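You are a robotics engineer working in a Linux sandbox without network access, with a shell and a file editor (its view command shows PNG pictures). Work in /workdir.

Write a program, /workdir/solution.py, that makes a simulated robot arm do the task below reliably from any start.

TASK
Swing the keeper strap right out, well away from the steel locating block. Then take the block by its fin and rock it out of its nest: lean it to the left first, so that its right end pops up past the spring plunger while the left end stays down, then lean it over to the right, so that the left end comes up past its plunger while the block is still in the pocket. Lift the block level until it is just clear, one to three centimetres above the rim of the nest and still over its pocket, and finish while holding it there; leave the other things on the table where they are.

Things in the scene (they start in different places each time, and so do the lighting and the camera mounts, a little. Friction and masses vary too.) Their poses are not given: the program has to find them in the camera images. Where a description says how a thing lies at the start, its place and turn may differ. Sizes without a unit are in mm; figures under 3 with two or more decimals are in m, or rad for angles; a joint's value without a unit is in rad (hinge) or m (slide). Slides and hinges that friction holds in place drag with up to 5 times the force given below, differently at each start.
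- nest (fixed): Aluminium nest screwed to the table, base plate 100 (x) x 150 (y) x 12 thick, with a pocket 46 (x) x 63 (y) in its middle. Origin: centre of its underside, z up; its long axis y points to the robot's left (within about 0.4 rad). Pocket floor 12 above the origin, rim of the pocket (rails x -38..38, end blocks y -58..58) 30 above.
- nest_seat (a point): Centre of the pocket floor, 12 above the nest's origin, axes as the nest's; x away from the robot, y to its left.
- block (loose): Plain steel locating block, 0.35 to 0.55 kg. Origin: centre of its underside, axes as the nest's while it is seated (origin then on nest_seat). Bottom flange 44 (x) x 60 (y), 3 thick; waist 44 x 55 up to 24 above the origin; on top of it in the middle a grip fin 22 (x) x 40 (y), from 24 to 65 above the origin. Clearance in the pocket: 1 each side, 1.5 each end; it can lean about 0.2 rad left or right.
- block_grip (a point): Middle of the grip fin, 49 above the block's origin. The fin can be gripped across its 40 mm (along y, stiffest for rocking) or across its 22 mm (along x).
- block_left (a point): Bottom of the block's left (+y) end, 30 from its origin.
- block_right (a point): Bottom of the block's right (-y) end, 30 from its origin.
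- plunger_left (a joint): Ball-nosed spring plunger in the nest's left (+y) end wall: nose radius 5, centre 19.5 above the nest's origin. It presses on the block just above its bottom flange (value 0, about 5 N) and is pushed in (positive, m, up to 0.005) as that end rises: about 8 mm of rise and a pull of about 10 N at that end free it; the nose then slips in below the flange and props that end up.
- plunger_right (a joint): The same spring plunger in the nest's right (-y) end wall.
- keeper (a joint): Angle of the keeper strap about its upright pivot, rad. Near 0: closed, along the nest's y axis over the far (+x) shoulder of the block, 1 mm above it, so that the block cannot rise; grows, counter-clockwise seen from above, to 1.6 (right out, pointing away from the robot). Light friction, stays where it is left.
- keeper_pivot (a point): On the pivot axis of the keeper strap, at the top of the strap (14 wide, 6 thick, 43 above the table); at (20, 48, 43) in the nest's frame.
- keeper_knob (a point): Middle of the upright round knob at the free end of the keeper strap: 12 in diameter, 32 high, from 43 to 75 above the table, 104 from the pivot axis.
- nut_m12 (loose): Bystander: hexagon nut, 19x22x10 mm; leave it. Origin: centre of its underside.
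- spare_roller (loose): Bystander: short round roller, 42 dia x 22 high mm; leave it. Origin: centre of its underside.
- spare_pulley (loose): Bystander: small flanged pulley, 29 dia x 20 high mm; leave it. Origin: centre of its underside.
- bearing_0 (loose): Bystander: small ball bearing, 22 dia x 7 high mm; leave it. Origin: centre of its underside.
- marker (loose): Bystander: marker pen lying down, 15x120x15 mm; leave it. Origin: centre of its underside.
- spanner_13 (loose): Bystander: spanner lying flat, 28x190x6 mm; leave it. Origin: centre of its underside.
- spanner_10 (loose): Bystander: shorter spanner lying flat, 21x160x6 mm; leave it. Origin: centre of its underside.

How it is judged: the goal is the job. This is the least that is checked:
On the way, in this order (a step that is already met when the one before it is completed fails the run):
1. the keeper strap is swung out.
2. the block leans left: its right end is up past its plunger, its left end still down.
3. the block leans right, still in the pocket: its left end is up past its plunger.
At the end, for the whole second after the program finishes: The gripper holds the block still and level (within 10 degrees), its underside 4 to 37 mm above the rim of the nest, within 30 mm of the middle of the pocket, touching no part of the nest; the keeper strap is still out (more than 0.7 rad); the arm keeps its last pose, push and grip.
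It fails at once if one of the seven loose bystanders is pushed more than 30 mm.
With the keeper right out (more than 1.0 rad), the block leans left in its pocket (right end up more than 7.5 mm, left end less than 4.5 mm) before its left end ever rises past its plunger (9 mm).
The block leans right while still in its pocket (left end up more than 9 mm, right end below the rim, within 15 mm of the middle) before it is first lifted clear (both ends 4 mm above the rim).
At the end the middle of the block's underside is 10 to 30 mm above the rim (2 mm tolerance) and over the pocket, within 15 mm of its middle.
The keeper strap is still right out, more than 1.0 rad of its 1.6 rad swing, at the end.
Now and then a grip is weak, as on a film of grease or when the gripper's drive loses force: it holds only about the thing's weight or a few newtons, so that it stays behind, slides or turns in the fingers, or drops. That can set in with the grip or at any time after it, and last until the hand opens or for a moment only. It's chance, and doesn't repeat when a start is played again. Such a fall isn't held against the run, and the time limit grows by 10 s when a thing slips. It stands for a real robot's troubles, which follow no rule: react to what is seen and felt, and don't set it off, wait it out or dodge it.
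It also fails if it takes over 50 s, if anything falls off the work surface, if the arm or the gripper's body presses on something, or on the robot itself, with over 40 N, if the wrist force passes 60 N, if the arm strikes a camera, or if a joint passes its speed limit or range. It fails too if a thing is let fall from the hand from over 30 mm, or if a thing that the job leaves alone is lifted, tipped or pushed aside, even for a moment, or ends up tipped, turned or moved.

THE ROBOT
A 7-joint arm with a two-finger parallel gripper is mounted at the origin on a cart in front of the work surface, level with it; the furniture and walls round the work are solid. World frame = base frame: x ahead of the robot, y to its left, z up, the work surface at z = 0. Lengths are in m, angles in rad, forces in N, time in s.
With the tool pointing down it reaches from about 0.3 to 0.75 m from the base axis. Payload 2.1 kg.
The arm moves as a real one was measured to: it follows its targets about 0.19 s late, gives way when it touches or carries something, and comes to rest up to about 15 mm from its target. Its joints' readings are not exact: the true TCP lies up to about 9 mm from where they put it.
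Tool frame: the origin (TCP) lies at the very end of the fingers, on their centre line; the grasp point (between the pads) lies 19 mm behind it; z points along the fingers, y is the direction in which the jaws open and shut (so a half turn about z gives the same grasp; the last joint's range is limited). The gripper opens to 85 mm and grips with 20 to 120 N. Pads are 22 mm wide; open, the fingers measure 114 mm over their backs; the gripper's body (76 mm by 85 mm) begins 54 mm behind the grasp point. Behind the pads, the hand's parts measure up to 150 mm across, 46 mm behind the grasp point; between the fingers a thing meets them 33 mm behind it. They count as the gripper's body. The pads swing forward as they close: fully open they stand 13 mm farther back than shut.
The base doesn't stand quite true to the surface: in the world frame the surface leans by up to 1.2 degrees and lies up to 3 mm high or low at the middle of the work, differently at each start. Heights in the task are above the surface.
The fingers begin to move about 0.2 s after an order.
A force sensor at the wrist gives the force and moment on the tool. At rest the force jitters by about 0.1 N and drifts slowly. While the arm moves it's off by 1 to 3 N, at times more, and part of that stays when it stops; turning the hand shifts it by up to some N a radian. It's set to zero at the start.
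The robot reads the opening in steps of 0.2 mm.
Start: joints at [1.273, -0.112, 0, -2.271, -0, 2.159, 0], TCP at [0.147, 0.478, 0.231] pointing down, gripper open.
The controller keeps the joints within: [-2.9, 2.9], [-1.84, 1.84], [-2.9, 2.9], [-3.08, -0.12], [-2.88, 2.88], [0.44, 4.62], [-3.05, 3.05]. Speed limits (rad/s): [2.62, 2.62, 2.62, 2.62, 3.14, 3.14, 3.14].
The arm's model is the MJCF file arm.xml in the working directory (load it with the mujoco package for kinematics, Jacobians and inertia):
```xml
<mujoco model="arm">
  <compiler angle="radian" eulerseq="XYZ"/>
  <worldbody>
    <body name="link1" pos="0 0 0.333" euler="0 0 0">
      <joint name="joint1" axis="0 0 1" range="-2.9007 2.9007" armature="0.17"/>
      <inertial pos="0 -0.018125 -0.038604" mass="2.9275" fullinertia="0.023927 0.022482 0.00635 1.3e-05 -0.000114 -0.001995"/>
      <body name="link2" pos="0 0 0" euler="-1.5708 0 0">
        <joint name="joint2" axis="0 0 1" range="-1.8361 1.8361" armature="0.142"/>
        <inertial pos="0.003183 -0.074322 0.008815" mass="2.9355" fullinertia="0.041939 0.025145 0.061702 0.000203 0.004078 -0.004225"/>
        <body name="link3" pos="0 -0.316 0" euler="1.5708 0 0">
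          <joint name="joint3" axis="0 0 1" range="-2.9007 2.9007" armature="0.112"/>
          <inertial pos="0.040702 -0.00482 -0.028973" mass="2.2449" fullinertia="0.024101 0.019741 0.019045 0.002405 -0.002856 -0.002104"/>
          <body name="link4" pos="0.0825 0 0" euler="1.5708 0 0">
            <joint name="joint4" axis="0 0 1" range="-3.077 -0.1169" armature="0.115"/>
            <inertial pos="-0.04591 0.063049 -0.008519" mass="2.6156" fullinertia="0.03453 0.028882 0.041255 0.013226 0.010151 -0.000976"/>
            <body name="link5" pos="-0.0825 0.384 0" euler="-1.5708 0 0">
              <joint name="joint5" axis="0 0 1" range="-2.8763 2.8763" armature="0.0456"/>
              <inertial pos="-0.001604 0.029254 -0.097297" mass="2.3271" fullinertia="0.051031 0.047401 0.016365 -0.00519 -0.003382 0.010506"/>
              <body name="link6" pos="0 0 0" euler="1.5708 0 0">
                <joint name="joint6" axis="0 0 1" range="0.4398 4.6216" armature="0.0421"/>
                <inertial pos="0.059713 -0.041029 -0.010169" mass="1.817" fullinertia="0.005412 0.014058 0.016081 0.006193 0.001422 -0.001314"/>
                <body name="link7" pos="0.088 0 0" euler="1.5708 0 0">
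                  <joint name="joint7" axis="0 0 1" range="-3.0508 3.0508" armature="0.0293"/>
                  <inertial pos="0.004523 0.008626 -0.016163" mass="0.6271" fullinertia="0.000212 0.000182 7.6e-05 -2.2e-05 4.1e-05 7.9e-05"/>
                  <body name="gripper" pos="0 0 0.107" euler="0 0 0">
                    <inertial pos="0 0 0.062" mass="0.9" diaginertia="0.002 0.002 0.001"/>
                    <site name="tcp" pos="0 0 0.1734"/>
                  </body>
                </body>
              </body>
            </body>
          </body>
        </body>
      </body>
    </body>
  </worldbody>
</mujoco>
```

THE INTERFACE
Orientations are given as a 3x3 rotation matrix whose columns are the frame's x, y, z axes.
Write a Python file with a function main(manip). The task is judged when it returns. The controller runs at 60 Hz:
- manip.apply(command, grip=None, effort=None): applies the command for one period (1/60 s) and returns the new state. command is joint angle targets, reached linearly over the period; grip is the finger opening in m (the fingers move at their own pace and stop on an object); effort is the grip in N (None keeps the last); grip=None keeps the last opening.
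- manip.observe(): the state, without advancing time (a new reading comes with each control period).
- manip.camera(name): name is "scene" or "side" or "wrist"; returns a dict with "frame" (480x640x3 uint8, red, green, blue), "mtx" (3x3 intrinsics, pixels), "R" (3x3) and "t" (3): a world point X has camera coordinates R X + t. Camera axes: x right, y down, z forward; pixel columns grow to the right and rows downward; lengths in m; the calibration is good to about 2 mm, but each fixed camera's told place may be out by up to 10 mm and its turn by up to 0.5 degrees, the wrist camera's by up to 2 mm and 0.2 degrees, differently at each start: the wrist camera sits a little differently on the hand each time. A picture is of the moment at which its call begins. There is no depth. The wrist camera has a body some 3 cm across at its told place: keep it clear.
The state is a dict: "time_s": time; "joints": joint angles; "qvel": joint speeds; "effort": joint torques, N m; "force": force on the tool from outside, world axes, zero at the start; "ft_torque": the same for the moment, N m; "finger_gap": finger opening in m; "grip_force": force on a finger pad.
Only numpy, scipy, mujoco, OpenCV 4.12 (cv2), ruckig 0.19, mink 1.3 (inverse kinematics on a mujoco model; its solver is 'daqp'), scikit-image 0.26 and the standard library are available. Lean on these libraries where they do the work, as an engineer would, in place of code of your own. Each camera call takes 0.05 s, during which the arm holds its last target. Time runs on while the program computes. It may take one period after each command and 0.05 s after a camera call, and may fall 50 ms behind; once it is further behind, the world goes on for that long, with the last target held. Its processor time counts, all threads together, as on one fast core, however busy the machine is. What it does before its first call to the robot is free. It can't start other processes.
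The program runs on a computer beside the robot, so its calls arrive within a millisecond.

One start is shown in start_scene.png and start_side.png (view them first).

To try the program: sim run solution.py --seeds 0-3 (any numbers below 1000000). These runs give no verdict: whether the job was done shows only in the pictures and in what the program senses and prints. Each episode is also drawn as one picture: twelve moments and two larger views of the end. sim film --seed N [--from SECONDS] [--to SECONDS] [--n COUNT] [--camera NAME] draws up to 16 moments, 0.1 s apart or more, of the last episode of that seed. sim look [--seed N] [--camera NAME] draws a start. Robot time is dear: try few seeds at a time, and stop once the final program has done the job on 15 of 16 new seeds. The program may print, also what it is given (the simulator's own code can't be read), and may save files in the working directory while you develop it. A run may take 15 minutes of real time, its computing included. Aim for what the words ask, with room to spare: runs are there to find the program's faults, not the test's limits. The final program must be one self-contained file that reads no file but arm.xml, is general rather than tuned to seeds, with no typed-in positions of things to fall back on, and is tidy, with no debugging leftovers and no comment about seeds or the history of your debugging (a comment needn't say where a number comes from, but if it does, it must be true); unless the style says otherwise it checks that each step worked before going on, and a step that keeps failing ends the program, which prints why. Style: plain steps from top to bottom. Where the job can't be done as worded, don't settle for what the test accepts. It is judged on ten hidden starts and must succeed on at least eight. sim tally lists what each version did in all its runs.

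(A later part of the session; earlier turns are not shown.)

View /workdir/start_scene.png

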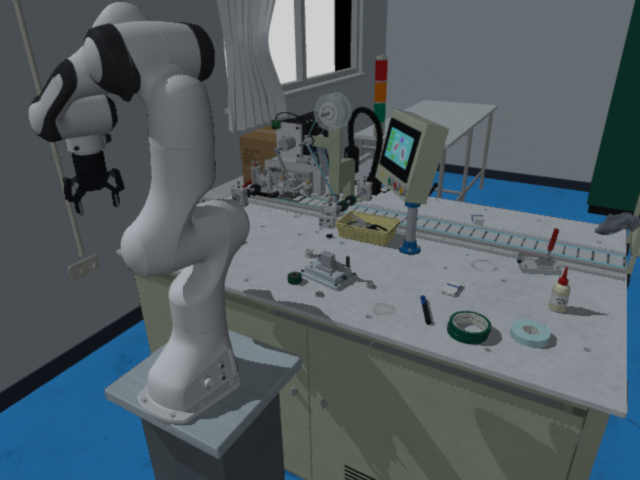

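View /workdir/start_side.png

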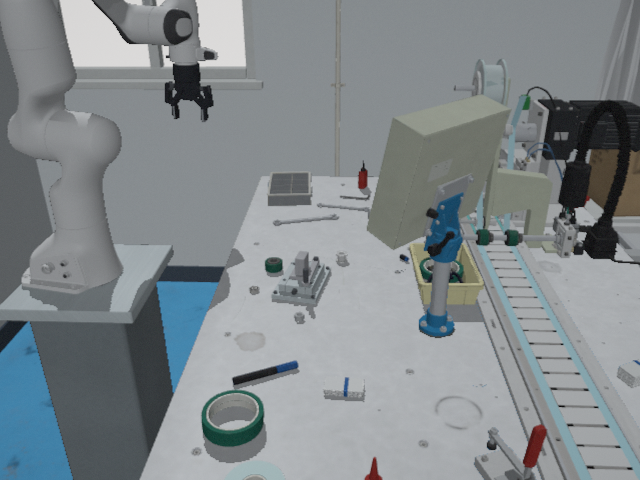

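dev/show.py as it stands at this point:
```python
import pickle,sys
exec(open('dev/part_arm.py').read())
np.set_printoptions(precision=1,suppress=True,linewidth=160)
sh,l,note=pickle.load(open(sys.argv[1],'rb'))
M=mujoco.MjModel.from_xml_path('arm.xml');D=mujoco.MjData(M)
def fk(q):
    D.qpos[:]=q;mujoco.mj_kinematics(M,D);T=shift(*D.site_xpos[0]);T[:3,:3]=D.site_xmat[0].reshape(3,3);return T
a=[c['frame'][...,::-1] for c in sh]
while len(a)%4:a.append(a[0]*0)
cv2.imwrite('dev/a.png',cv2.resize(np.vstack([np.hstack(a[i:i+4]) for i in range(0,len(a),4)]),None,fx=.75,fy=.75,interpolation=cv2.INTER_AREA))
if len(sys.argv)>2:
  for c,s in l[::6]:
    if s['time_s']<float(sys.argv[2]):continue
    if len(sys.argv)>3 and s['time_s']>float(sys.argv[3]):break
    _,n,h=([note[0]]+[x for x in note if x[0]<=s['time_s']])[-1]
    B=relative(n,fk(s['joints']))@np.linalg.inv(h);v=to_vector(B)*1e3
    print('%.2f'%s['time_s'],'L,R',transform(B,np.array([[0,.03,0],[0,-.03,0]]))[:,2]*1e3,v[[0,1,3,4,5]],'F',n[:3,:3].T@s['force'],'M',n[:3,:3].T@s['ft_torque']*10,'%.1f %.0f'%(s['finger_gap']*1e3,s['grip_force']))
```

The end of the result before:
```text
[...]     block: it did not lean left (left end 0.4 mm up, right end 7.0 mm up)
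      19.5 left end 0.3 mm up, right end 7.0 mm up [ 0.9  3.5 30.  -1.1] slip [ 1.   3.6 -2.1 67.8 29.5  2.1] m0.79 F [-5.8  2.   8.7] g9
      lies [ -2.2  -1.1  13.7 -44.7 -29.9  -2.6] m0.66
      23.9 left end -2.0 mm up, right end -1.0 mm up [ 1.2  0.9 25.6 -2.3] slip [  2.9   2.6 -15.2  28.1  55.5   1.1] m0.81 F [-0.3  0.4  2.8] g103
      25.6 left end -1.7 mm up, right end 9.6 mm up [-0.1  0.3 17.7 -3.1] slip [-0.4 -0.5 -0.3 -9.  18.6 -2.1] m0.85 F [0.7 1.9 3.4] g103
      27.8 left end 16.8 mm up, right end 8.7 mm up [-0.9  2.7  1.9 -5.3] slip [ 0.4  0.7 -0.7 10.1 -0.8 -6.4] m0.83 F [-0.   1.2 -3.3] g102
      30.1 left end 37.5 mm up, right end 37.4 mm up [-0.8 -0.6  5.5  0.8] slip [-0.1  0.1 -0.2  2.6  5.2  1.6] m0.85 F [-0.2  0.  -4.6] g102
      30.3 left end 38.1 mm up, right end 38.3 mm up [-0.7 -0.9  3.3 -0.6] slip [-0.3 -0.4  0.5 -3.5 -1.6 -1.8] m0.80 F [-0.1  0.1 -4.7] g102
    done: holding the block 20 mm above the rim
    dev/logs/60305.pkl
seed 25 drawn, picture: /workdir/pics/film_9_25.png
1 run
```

```bash
cd /workdir && python dev/show.py dev/logs/57078.pkl; cp dev/a.png dev/c.png; python dev/show.py dev/logs/60305.pkl
```

View /workdir/dev/a.png

View /workdir/dev/c.png

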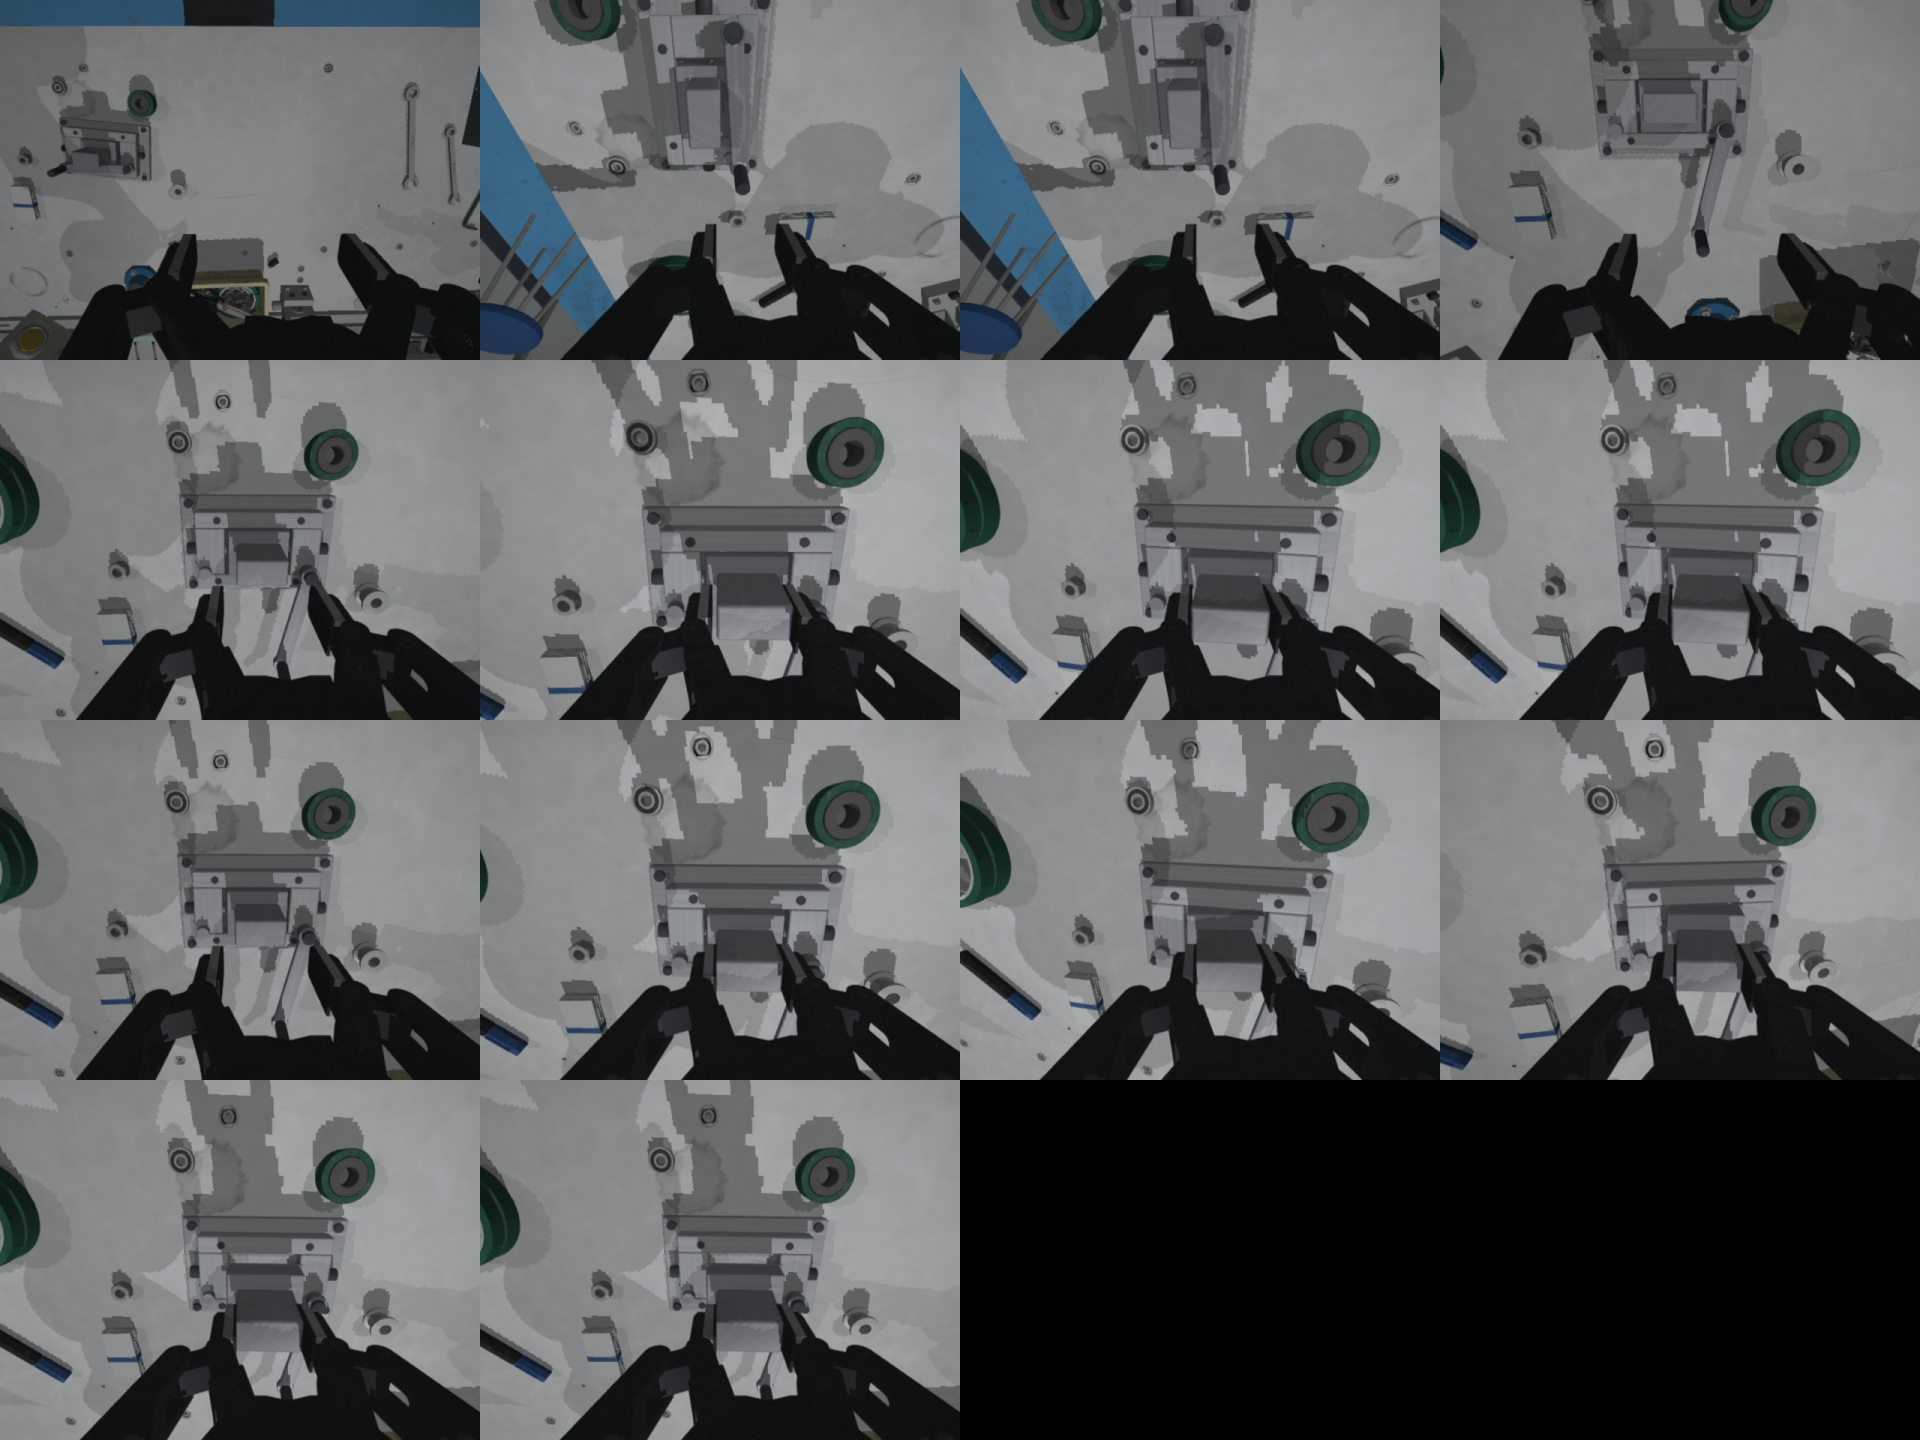

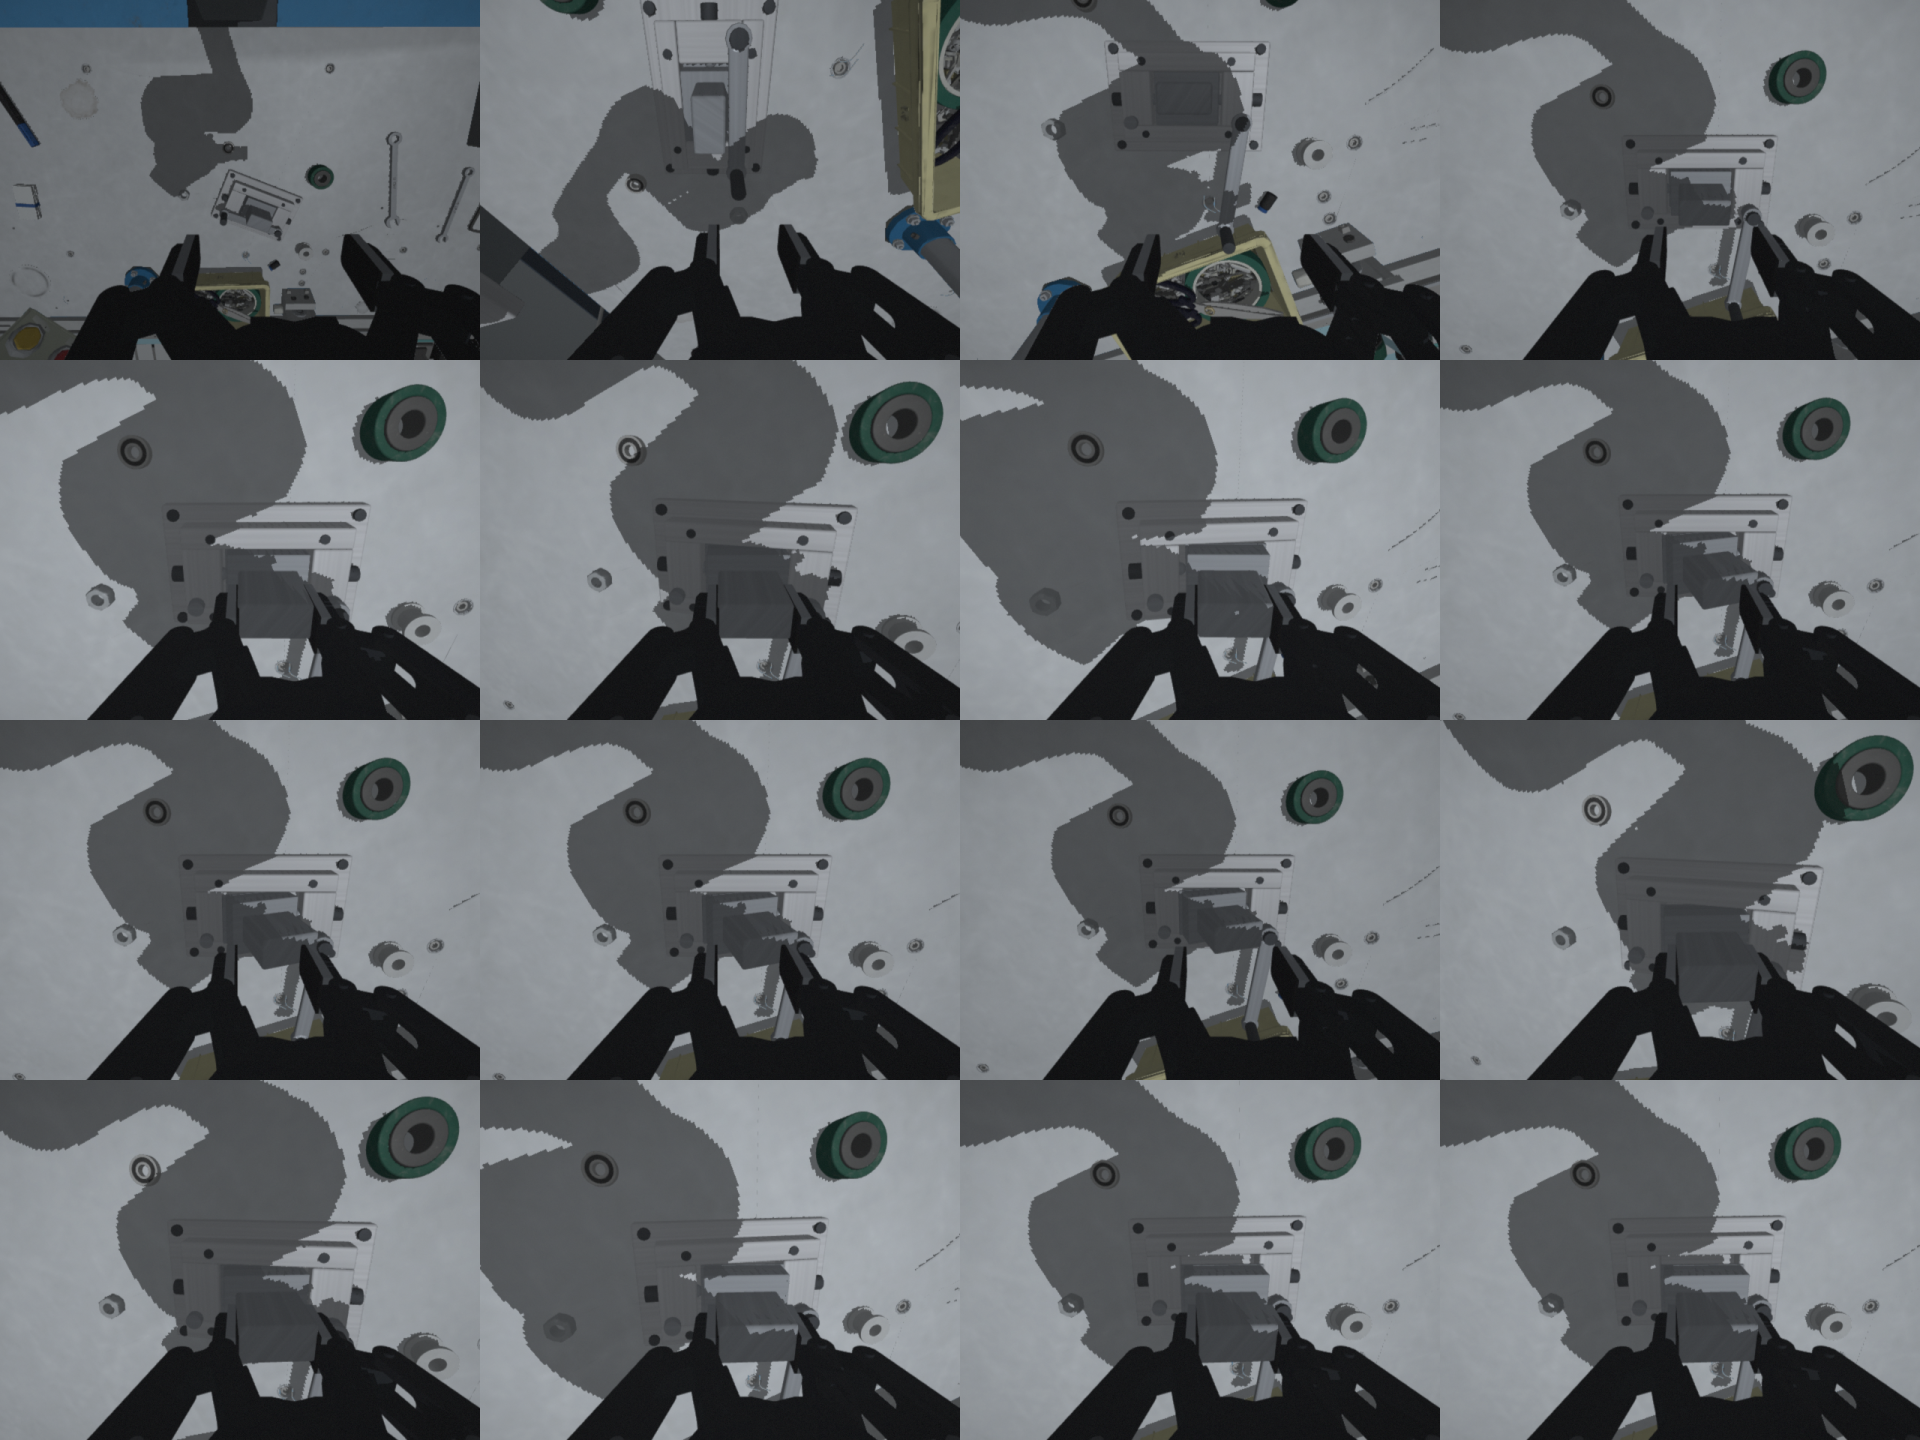

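```bash
cd /workdir && sim film --seed 25 --from 10.5 --to 16 --n 12 --camera side; python - <<'E'
import sys;sys.argv=['','dev/logs/60305.pkl']
exec(open('dev/show.py').read())
for c,s in l[::10]:
    if 9<s['time_s']<16.5:
        D.qpos[:]=s['joints'];mujoco.mj_forward(M,D);print('%.1f'%s['time_s'],fk(s['joints'])[:3,3]*1e3,s['force'],s['effort']-D.qfrc_bias)
E
```

```text
picture: /workdir/pics/part_1_25.png
9.1 [ 528.7 -279.1   96.1] [ 0.7 -0.  -0.1] [-0.5  0.9  0.1 -0.5 -1.   0.9 -0.4]
9.2 [ 530.3 -278.1   77.4] [ 0.1  0.4 -0.4] [-0.8 -0.3 -0.1 -0.  -1.   0.9 -0.4]
9.4 [ 530.9 -278.5   65.1] [-0.  -0.2 -0.2] [-0.5 -0.8  0.1  0.7 -1.   0.9 -0.2]
9.6 [ 530.9 -278.8   62. ] [-0.2  0.4 -0.1] [ 0.2 -0.5  0.1  0.4  0.   0.4 -0.3]
9.7 [ 530.9 -278.8   62. ] [-0.3  0.3  0.3] [ 0.3 -0.5  0.1  0.2  0.3  0.1 -0.3]
9.9 [ 530.9 -278.8   62. ] [0.  0.2 0.2] [ 0.3 -0.5  0.2  0.2  0.3  0.1 -0.4]
10.1 [ 530.9 -278.8   62. ] [-0.   0.2  0.2] [ 0.4 -0.6  0.2  0.3  0.3  0.1 -0.4]
10.2 [ 530.9 -278.8   62. ] [-0.3  0.2  0.2] [ 0.5  0.2  0.2  1.2  0.5  0.9 -0.4]
10.4 [ 533.  -278.8   62.4] [-1.   0.7 -0.1] [ 1.2  0.8  0.5  1.8  1.1  1.1 -0.4]
10.6 [ 538.7 -278.5   62.4] [-2.1 -0.8 -0.6] [ 1.5  0.8  0.7  2.1  1.4  1.2 -0.4]
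10.7 [ 552.1 -277.    62.3] [-2.  -0.6  1. ] [ 1.7  0.6  0.9  1.9  1.4  1.2 -0.4]
10.9 [ 569.4 -272.4   62.2] [-1.4 -1.   0.6] [ 1.9  0.5  1.1  1.7  1.4  1.1 -0.4]
11.1 [ 588.  -263.9   62. ] [-0.7 -1.3 -0.9] [ 2.1  0.5  1.3  1.5  1.5  1.  -0.4]
11.2 [ 605.7 -251.2   61.8] [ 0.6 -1.5  0.2] [ 2.2  0.5  1.4  1.3  1.4  0.9 -0.3]
11.4 [ 620.4 -235.5   61.6] [ 0.3 -1.3  0.5] [ 2.   0.6  1.2  1.   1.4  0.7 -0.3]
11.6 [ 630.6 -219.1   61.5] [ 0.5 -2.5  0.4] [ 1.6  0.9  0.9  0.2  1.3  0.5 -0.3]
11.7 [ 635.8 -205.    61.5] [ 1.3 -1.5  0.4] [ 1.3 -0.   0.6 -0.9  1.3 -0.1 -0.3]
11.9 [ 636.3 -199.2   61.1] [-4.5 -3.6  1.6] [ 3.9 -0.4  2.8 -0.5  0.7 -0.6 -0.6]
12.1 [ 635.  -198.7   60.4] [-10.5  -5.6   3.2] [ 6.4 -0.   5.2  0.5  0.2 -0.7 -1. ]
12.2 [ 634.8 -198.9   60.4] [-11.6  -6.1   3.5] [ 7.3  0.1  6.   0.8 -1.7 -0.8 -1.1]
12.4 [ 634.7 -198.8   60.4] [-10.6  -6.6   3.2] [ 7.5  0.1  6.2  0.9 -2.1 -0.8 -0.6]
12.6 [ 634.6 -198.8   60.4] [-11.2  -7.    3.5] [ 7.5  0.2  6.2  1.  -2.3 -0.8 -0.6]
12.7 [ 634.4 -199.3   60.3] [-11.4  -6.9   3.6] [ 7.5  0.2  6.3  1.1 -2.2 -0.8 -0.6]
12.9 [ 631.9 -198.2   62. ] [-9.4 -5.8 -2.2] [ 7.  -5.7  6.   3.2 -2.1  0.2 -0.4]
13.1 [ 631.4 -196.4   77.8] [-9.8 -4.2 -2. ] [ 6.1 -5.1  5.3  4.7 -2.   0.1 -0.3]
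13.2 [ 634.  -195.4  105.2] [-7.1 -3.1  0.1] [ 5.1 -0.2  4.4  2.2 -1.7 -0.3 -0.1]
13.4 [ 634.6 -193.8  118.9] [-7.8 -2.9  1.8] [ 4.4  1.8  3.9  1.1 -0.7 -0.5 -0.1]
13.6 [ 634.4 -194.1  119.2] [-9.6 -3.4  2.8] [ 3.1  0.9  3.6  2.4 -1.8 -0.9 -0.8]
13.7 [ 623.4 -195.9  118.3] [-10.2  -2.5   1.3] [ 3.5 -0.8  4.1  3.3 -1.7 -0.5 -1.1]
13.9 [ 604.4 -198.   121.1] [-10.9  -3.6   0.3] [ 4.4  1.4  4.8  3.3 -1.6  0.1 -1. ]
14.1 [ 590.8 -199.4  125.7] [-11.9  -4.4   0.5] [ 5.3  1.9  5.1  3.  -1.4  0.3 -1.1]
14.2 [ 588.3 -199.9  126.7] [-12.3  -4.1   1.4] [ 5.6  1.8  5.1  3.4  0.3  1.1 -0.6]
14.4 [ 588.8 -200.5  126.5] [-12.5  -4.4   1.7] [ 5.7  1.9  5.3  3.4  0.3  1.3 -0.7]
14.7 [ 589.4 -201.2  126.2] [-12.6  -4.7   1.9] [ 5.8  1.9  5.4  3.2  0.4  1.3 -0.7]
14.9 [ 590.2 -202.2  125.5] [-2.5 -2.6  0.9] [ 2.3 -0.9  3.5 -1.3 -0.3  0.5 -0.7]
15.0 [ 582.6 -199.7  120.4] [1.8 0.5 0.1] [-2.6 -2.6 -0.6 -1.6 -1.1  0.5 -0.4]
15.2 [ 554.9 -205.3  114.1] [0.3 0.2 0.2] [-1.8 -2.7 -0.3 -0.1 -1.1  0.7 -0.4]
15.4 [ 525.2 -218.   113.9] [-1.4 -0.9  0.3] [ 1.9 -0.9  2.7  0.1 -1.1  0.7 -0.4]
15.5 [ 511.4 -218.8  115.3] [-0.6 -0.4  0.1] [ 1.  -0.   2.  -0.2 -1.   0.6 -0.2]
15.7 [ 510.8 -214.1  114.3] [ 0.2  0.6 -0. ] [-0.4  1.  -0.6  0.8 -0.4 -0.   0.4]
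15.9 [ 509.5 -216.   113. ] [-0.4  0.   0.1] [-0.   0.6 -0.1  1.2 -0.4  0.   0.3]
16.2 [ 509.6 -217.2  113.5] [-0.1  0.4  0.1] [ 0.2  1.4  0.7  0.7 -0.5  0.3  0.4]
16.3 [ 510.  -217.5  110.1] [-0.3  0.7  0.4] [ 0.3  2.3  0.8 -0.5 -1.1  0.5  0.4]
```

View /workdir/pics/part_1_25.png

```bash
cd /workdir && for s in $(seq 28 87); do sim look --seed $s --camera side; done | tail -1; python -c "
import cv2,numpy as np
a=[cv2.resize(cv2.imread(f'pics/look_{i}.png')[170:390,210:450],None,fx=.8,fy=.8,interpolation=cv2.INTER_AREA) for i in range(30,90)]
for i,x in enumerate(a):cv2.putText(x,str(i+28),(2,14),0,.5,(0,0,255),1)
cv2.imwrite('dev/c.png',np.vstack([np.hstack(a[i*10:i*10+10]) for i in range(6)]))"
```

View /workdir/dev/c.png

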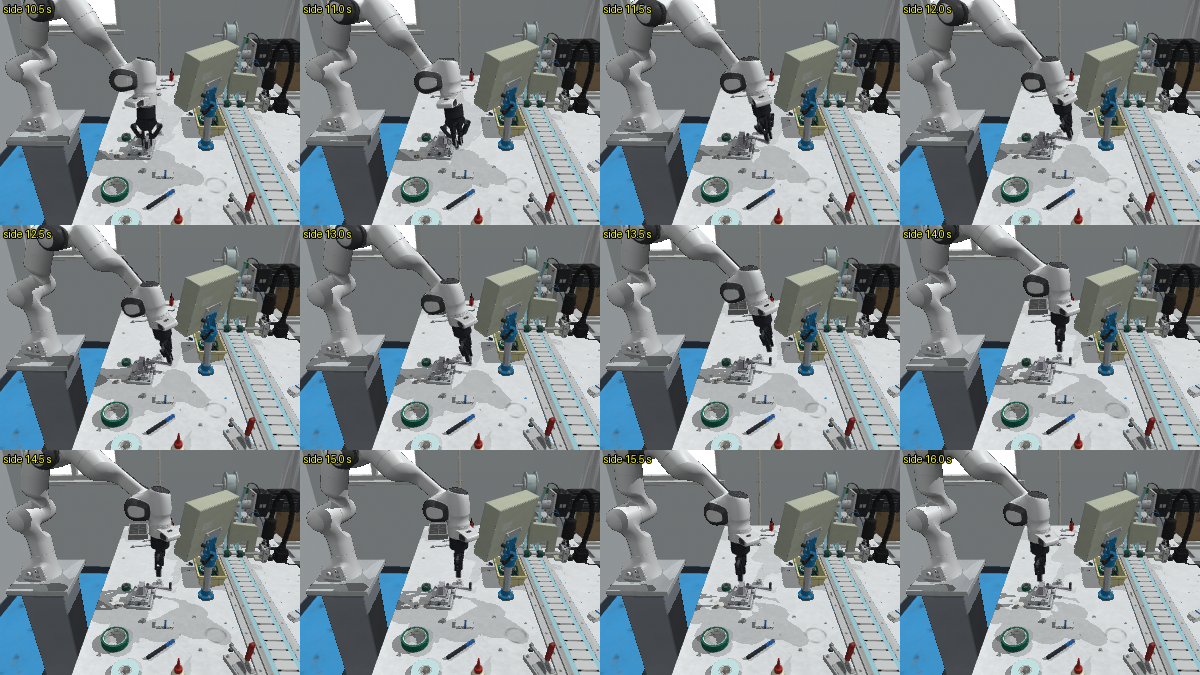

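```text
picture: /workdir/pics/look_89.png
```

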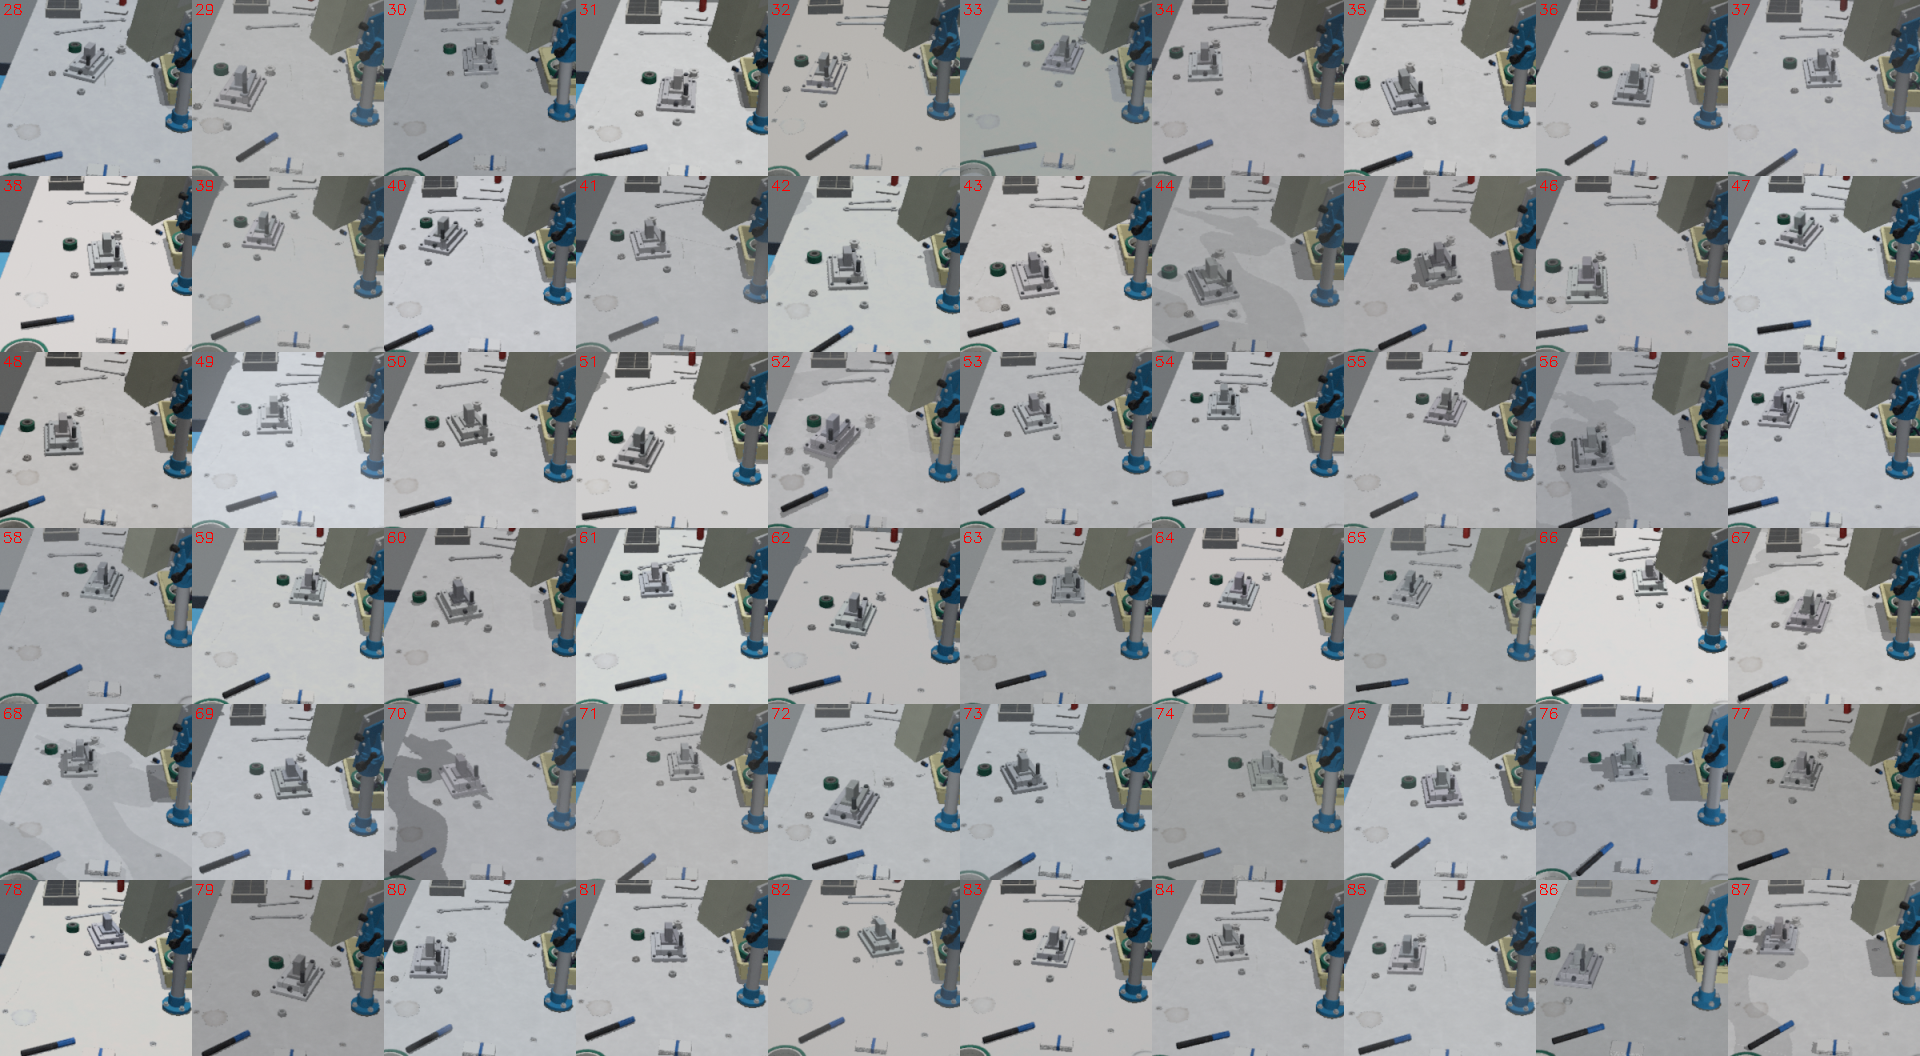

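```bash
cd /workdir && cat > dev/clear.py <<'E'
import sys;sys.argv=['','dev/logs/60305.pkl']
exec(open('dev/show.py').read())
A=np.array([.676,-.2657,.440]);ex=np.array([.846,-.0964,.442])-A;ey=np.array([.7205,-.31,.423])-A;ez=np.array([.6395,-.225,.2266])-A
E=np.array([ex,ey,ez]);L=np.linalg.norm(E,axis=1);E=E/L[:,None]
def dist(p):
    c=(p-A)@E.T;return np.linalg.norm(np.maximum(0,np.maximum(-c,c-L)),axis=-1)
S=np.array([[0,0,-z,.046] for z in np.arange(.09,.30,.02)]+[[0,0,-z,.055] for z in (.33,.37,.41,.44)]+[[0,y,-.065,.025] for y in (-.05,.05)]+[[-.083,.017,-.143,.025],[.05,.05,-.205,.028]])
def cl(H):d=dist(transform(H,S[:,:3]))-S[:,3];return d.min(),d.argmin()
for c,s in l[::15]:
    if 11.3<s['time_s']<15.3:d=cl(fk(s['joints']));print('%.1f %.0f %d'%(s['time_s'],d[0]*1e3,d[1]),s['force'])
def knob(n,a,t,h=0):return n@shift(.02,.048)@turn(z=a)@shift(0,-.104,.066+h)@turn(z=-np.pi/2)@turn(y=-t)@shift(z=-.011)@DOWN
for x,y in [(.51,-.22),(.55,-.22),(.55,-.18),(.58,-.14),(.62,-.1),(.63,-.05),(.63,0)]:
    r=[]
    for t1 in (.25,.5,.65):
        r.append(min(cl(knob(shift(x,y)@turn(z=w),a,.25+(t1-.25)*min(1,a/.6),h))[0] for w in (-.4,0,.4) for a in np.arange(0,1.51,.1) for h in (0,.05)))
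    for t in (0,.25,.35):
        r.append(min(cl(shift(x,y)@turn(z=w)@shift(z=.025)@turn(x=.13)@shift(z=.049)@turn(y=-t)@shift(z=-.018)@DOWN)[0] for w in (-.4,0,.4)))
    print(x,y,np.array(r)*1e3)
E
python dev/clear.py
```

```text
11.5 4 3 [ 0.4 -2.5  0. ]
11.7 3 18 [ 1.3 -1.5  0.4]
12.0 -4 18 [-6.8 -5.   2.9]
12.2 -4 18 [-11.6  -6.1   3.5]
12.5 -4 18 [-10.7  -6.7   3.3]
12.7 -4 18 [-11.4  -6.9   3.6]
13.0 -4 18 [-10.1  -5.1  -3.4]
13.2 -0 18 [-7.1 -3.1  0.1]
13.5 -0 1 [-5.8 -4.2  0.9]
13.7 -0 18 [-10.2  -2.5   1.3]
14.0 -5 18 [-11.1  -4.2  -0. ]
14.2 -6 18 [-12.3  -4.1   1.4]
14.6 -7 18 [-12.9  -4.6   1.8]
14.9 -6 18 [-2.5 -2.6  0.9]
15.1 10 18 [1.1 1.2 0.1]
0.51 -0.22 [-21.8   2.   16.7  42.8  89.7 108.7]
0.55 -0.22 [-46.  -28.  -10.5  14.2  58.8  76.8]
0.55 -0.18 [-28.5  -3.3  11.4 -12.9  35.3  54.5]
0.58 -0.14 [-28.    3.   17.7 -15.6   4.1  18.4]
0.62 -0.1 [-28.    3.5  18.2 -15.7   2.7   9.6]
0.63 -0.05 [-6.4 29.  40.7 11.5 29.9 36.8]
0.63 0 [27.7 59.7 71.3 45.5 63.9 70.9]
```

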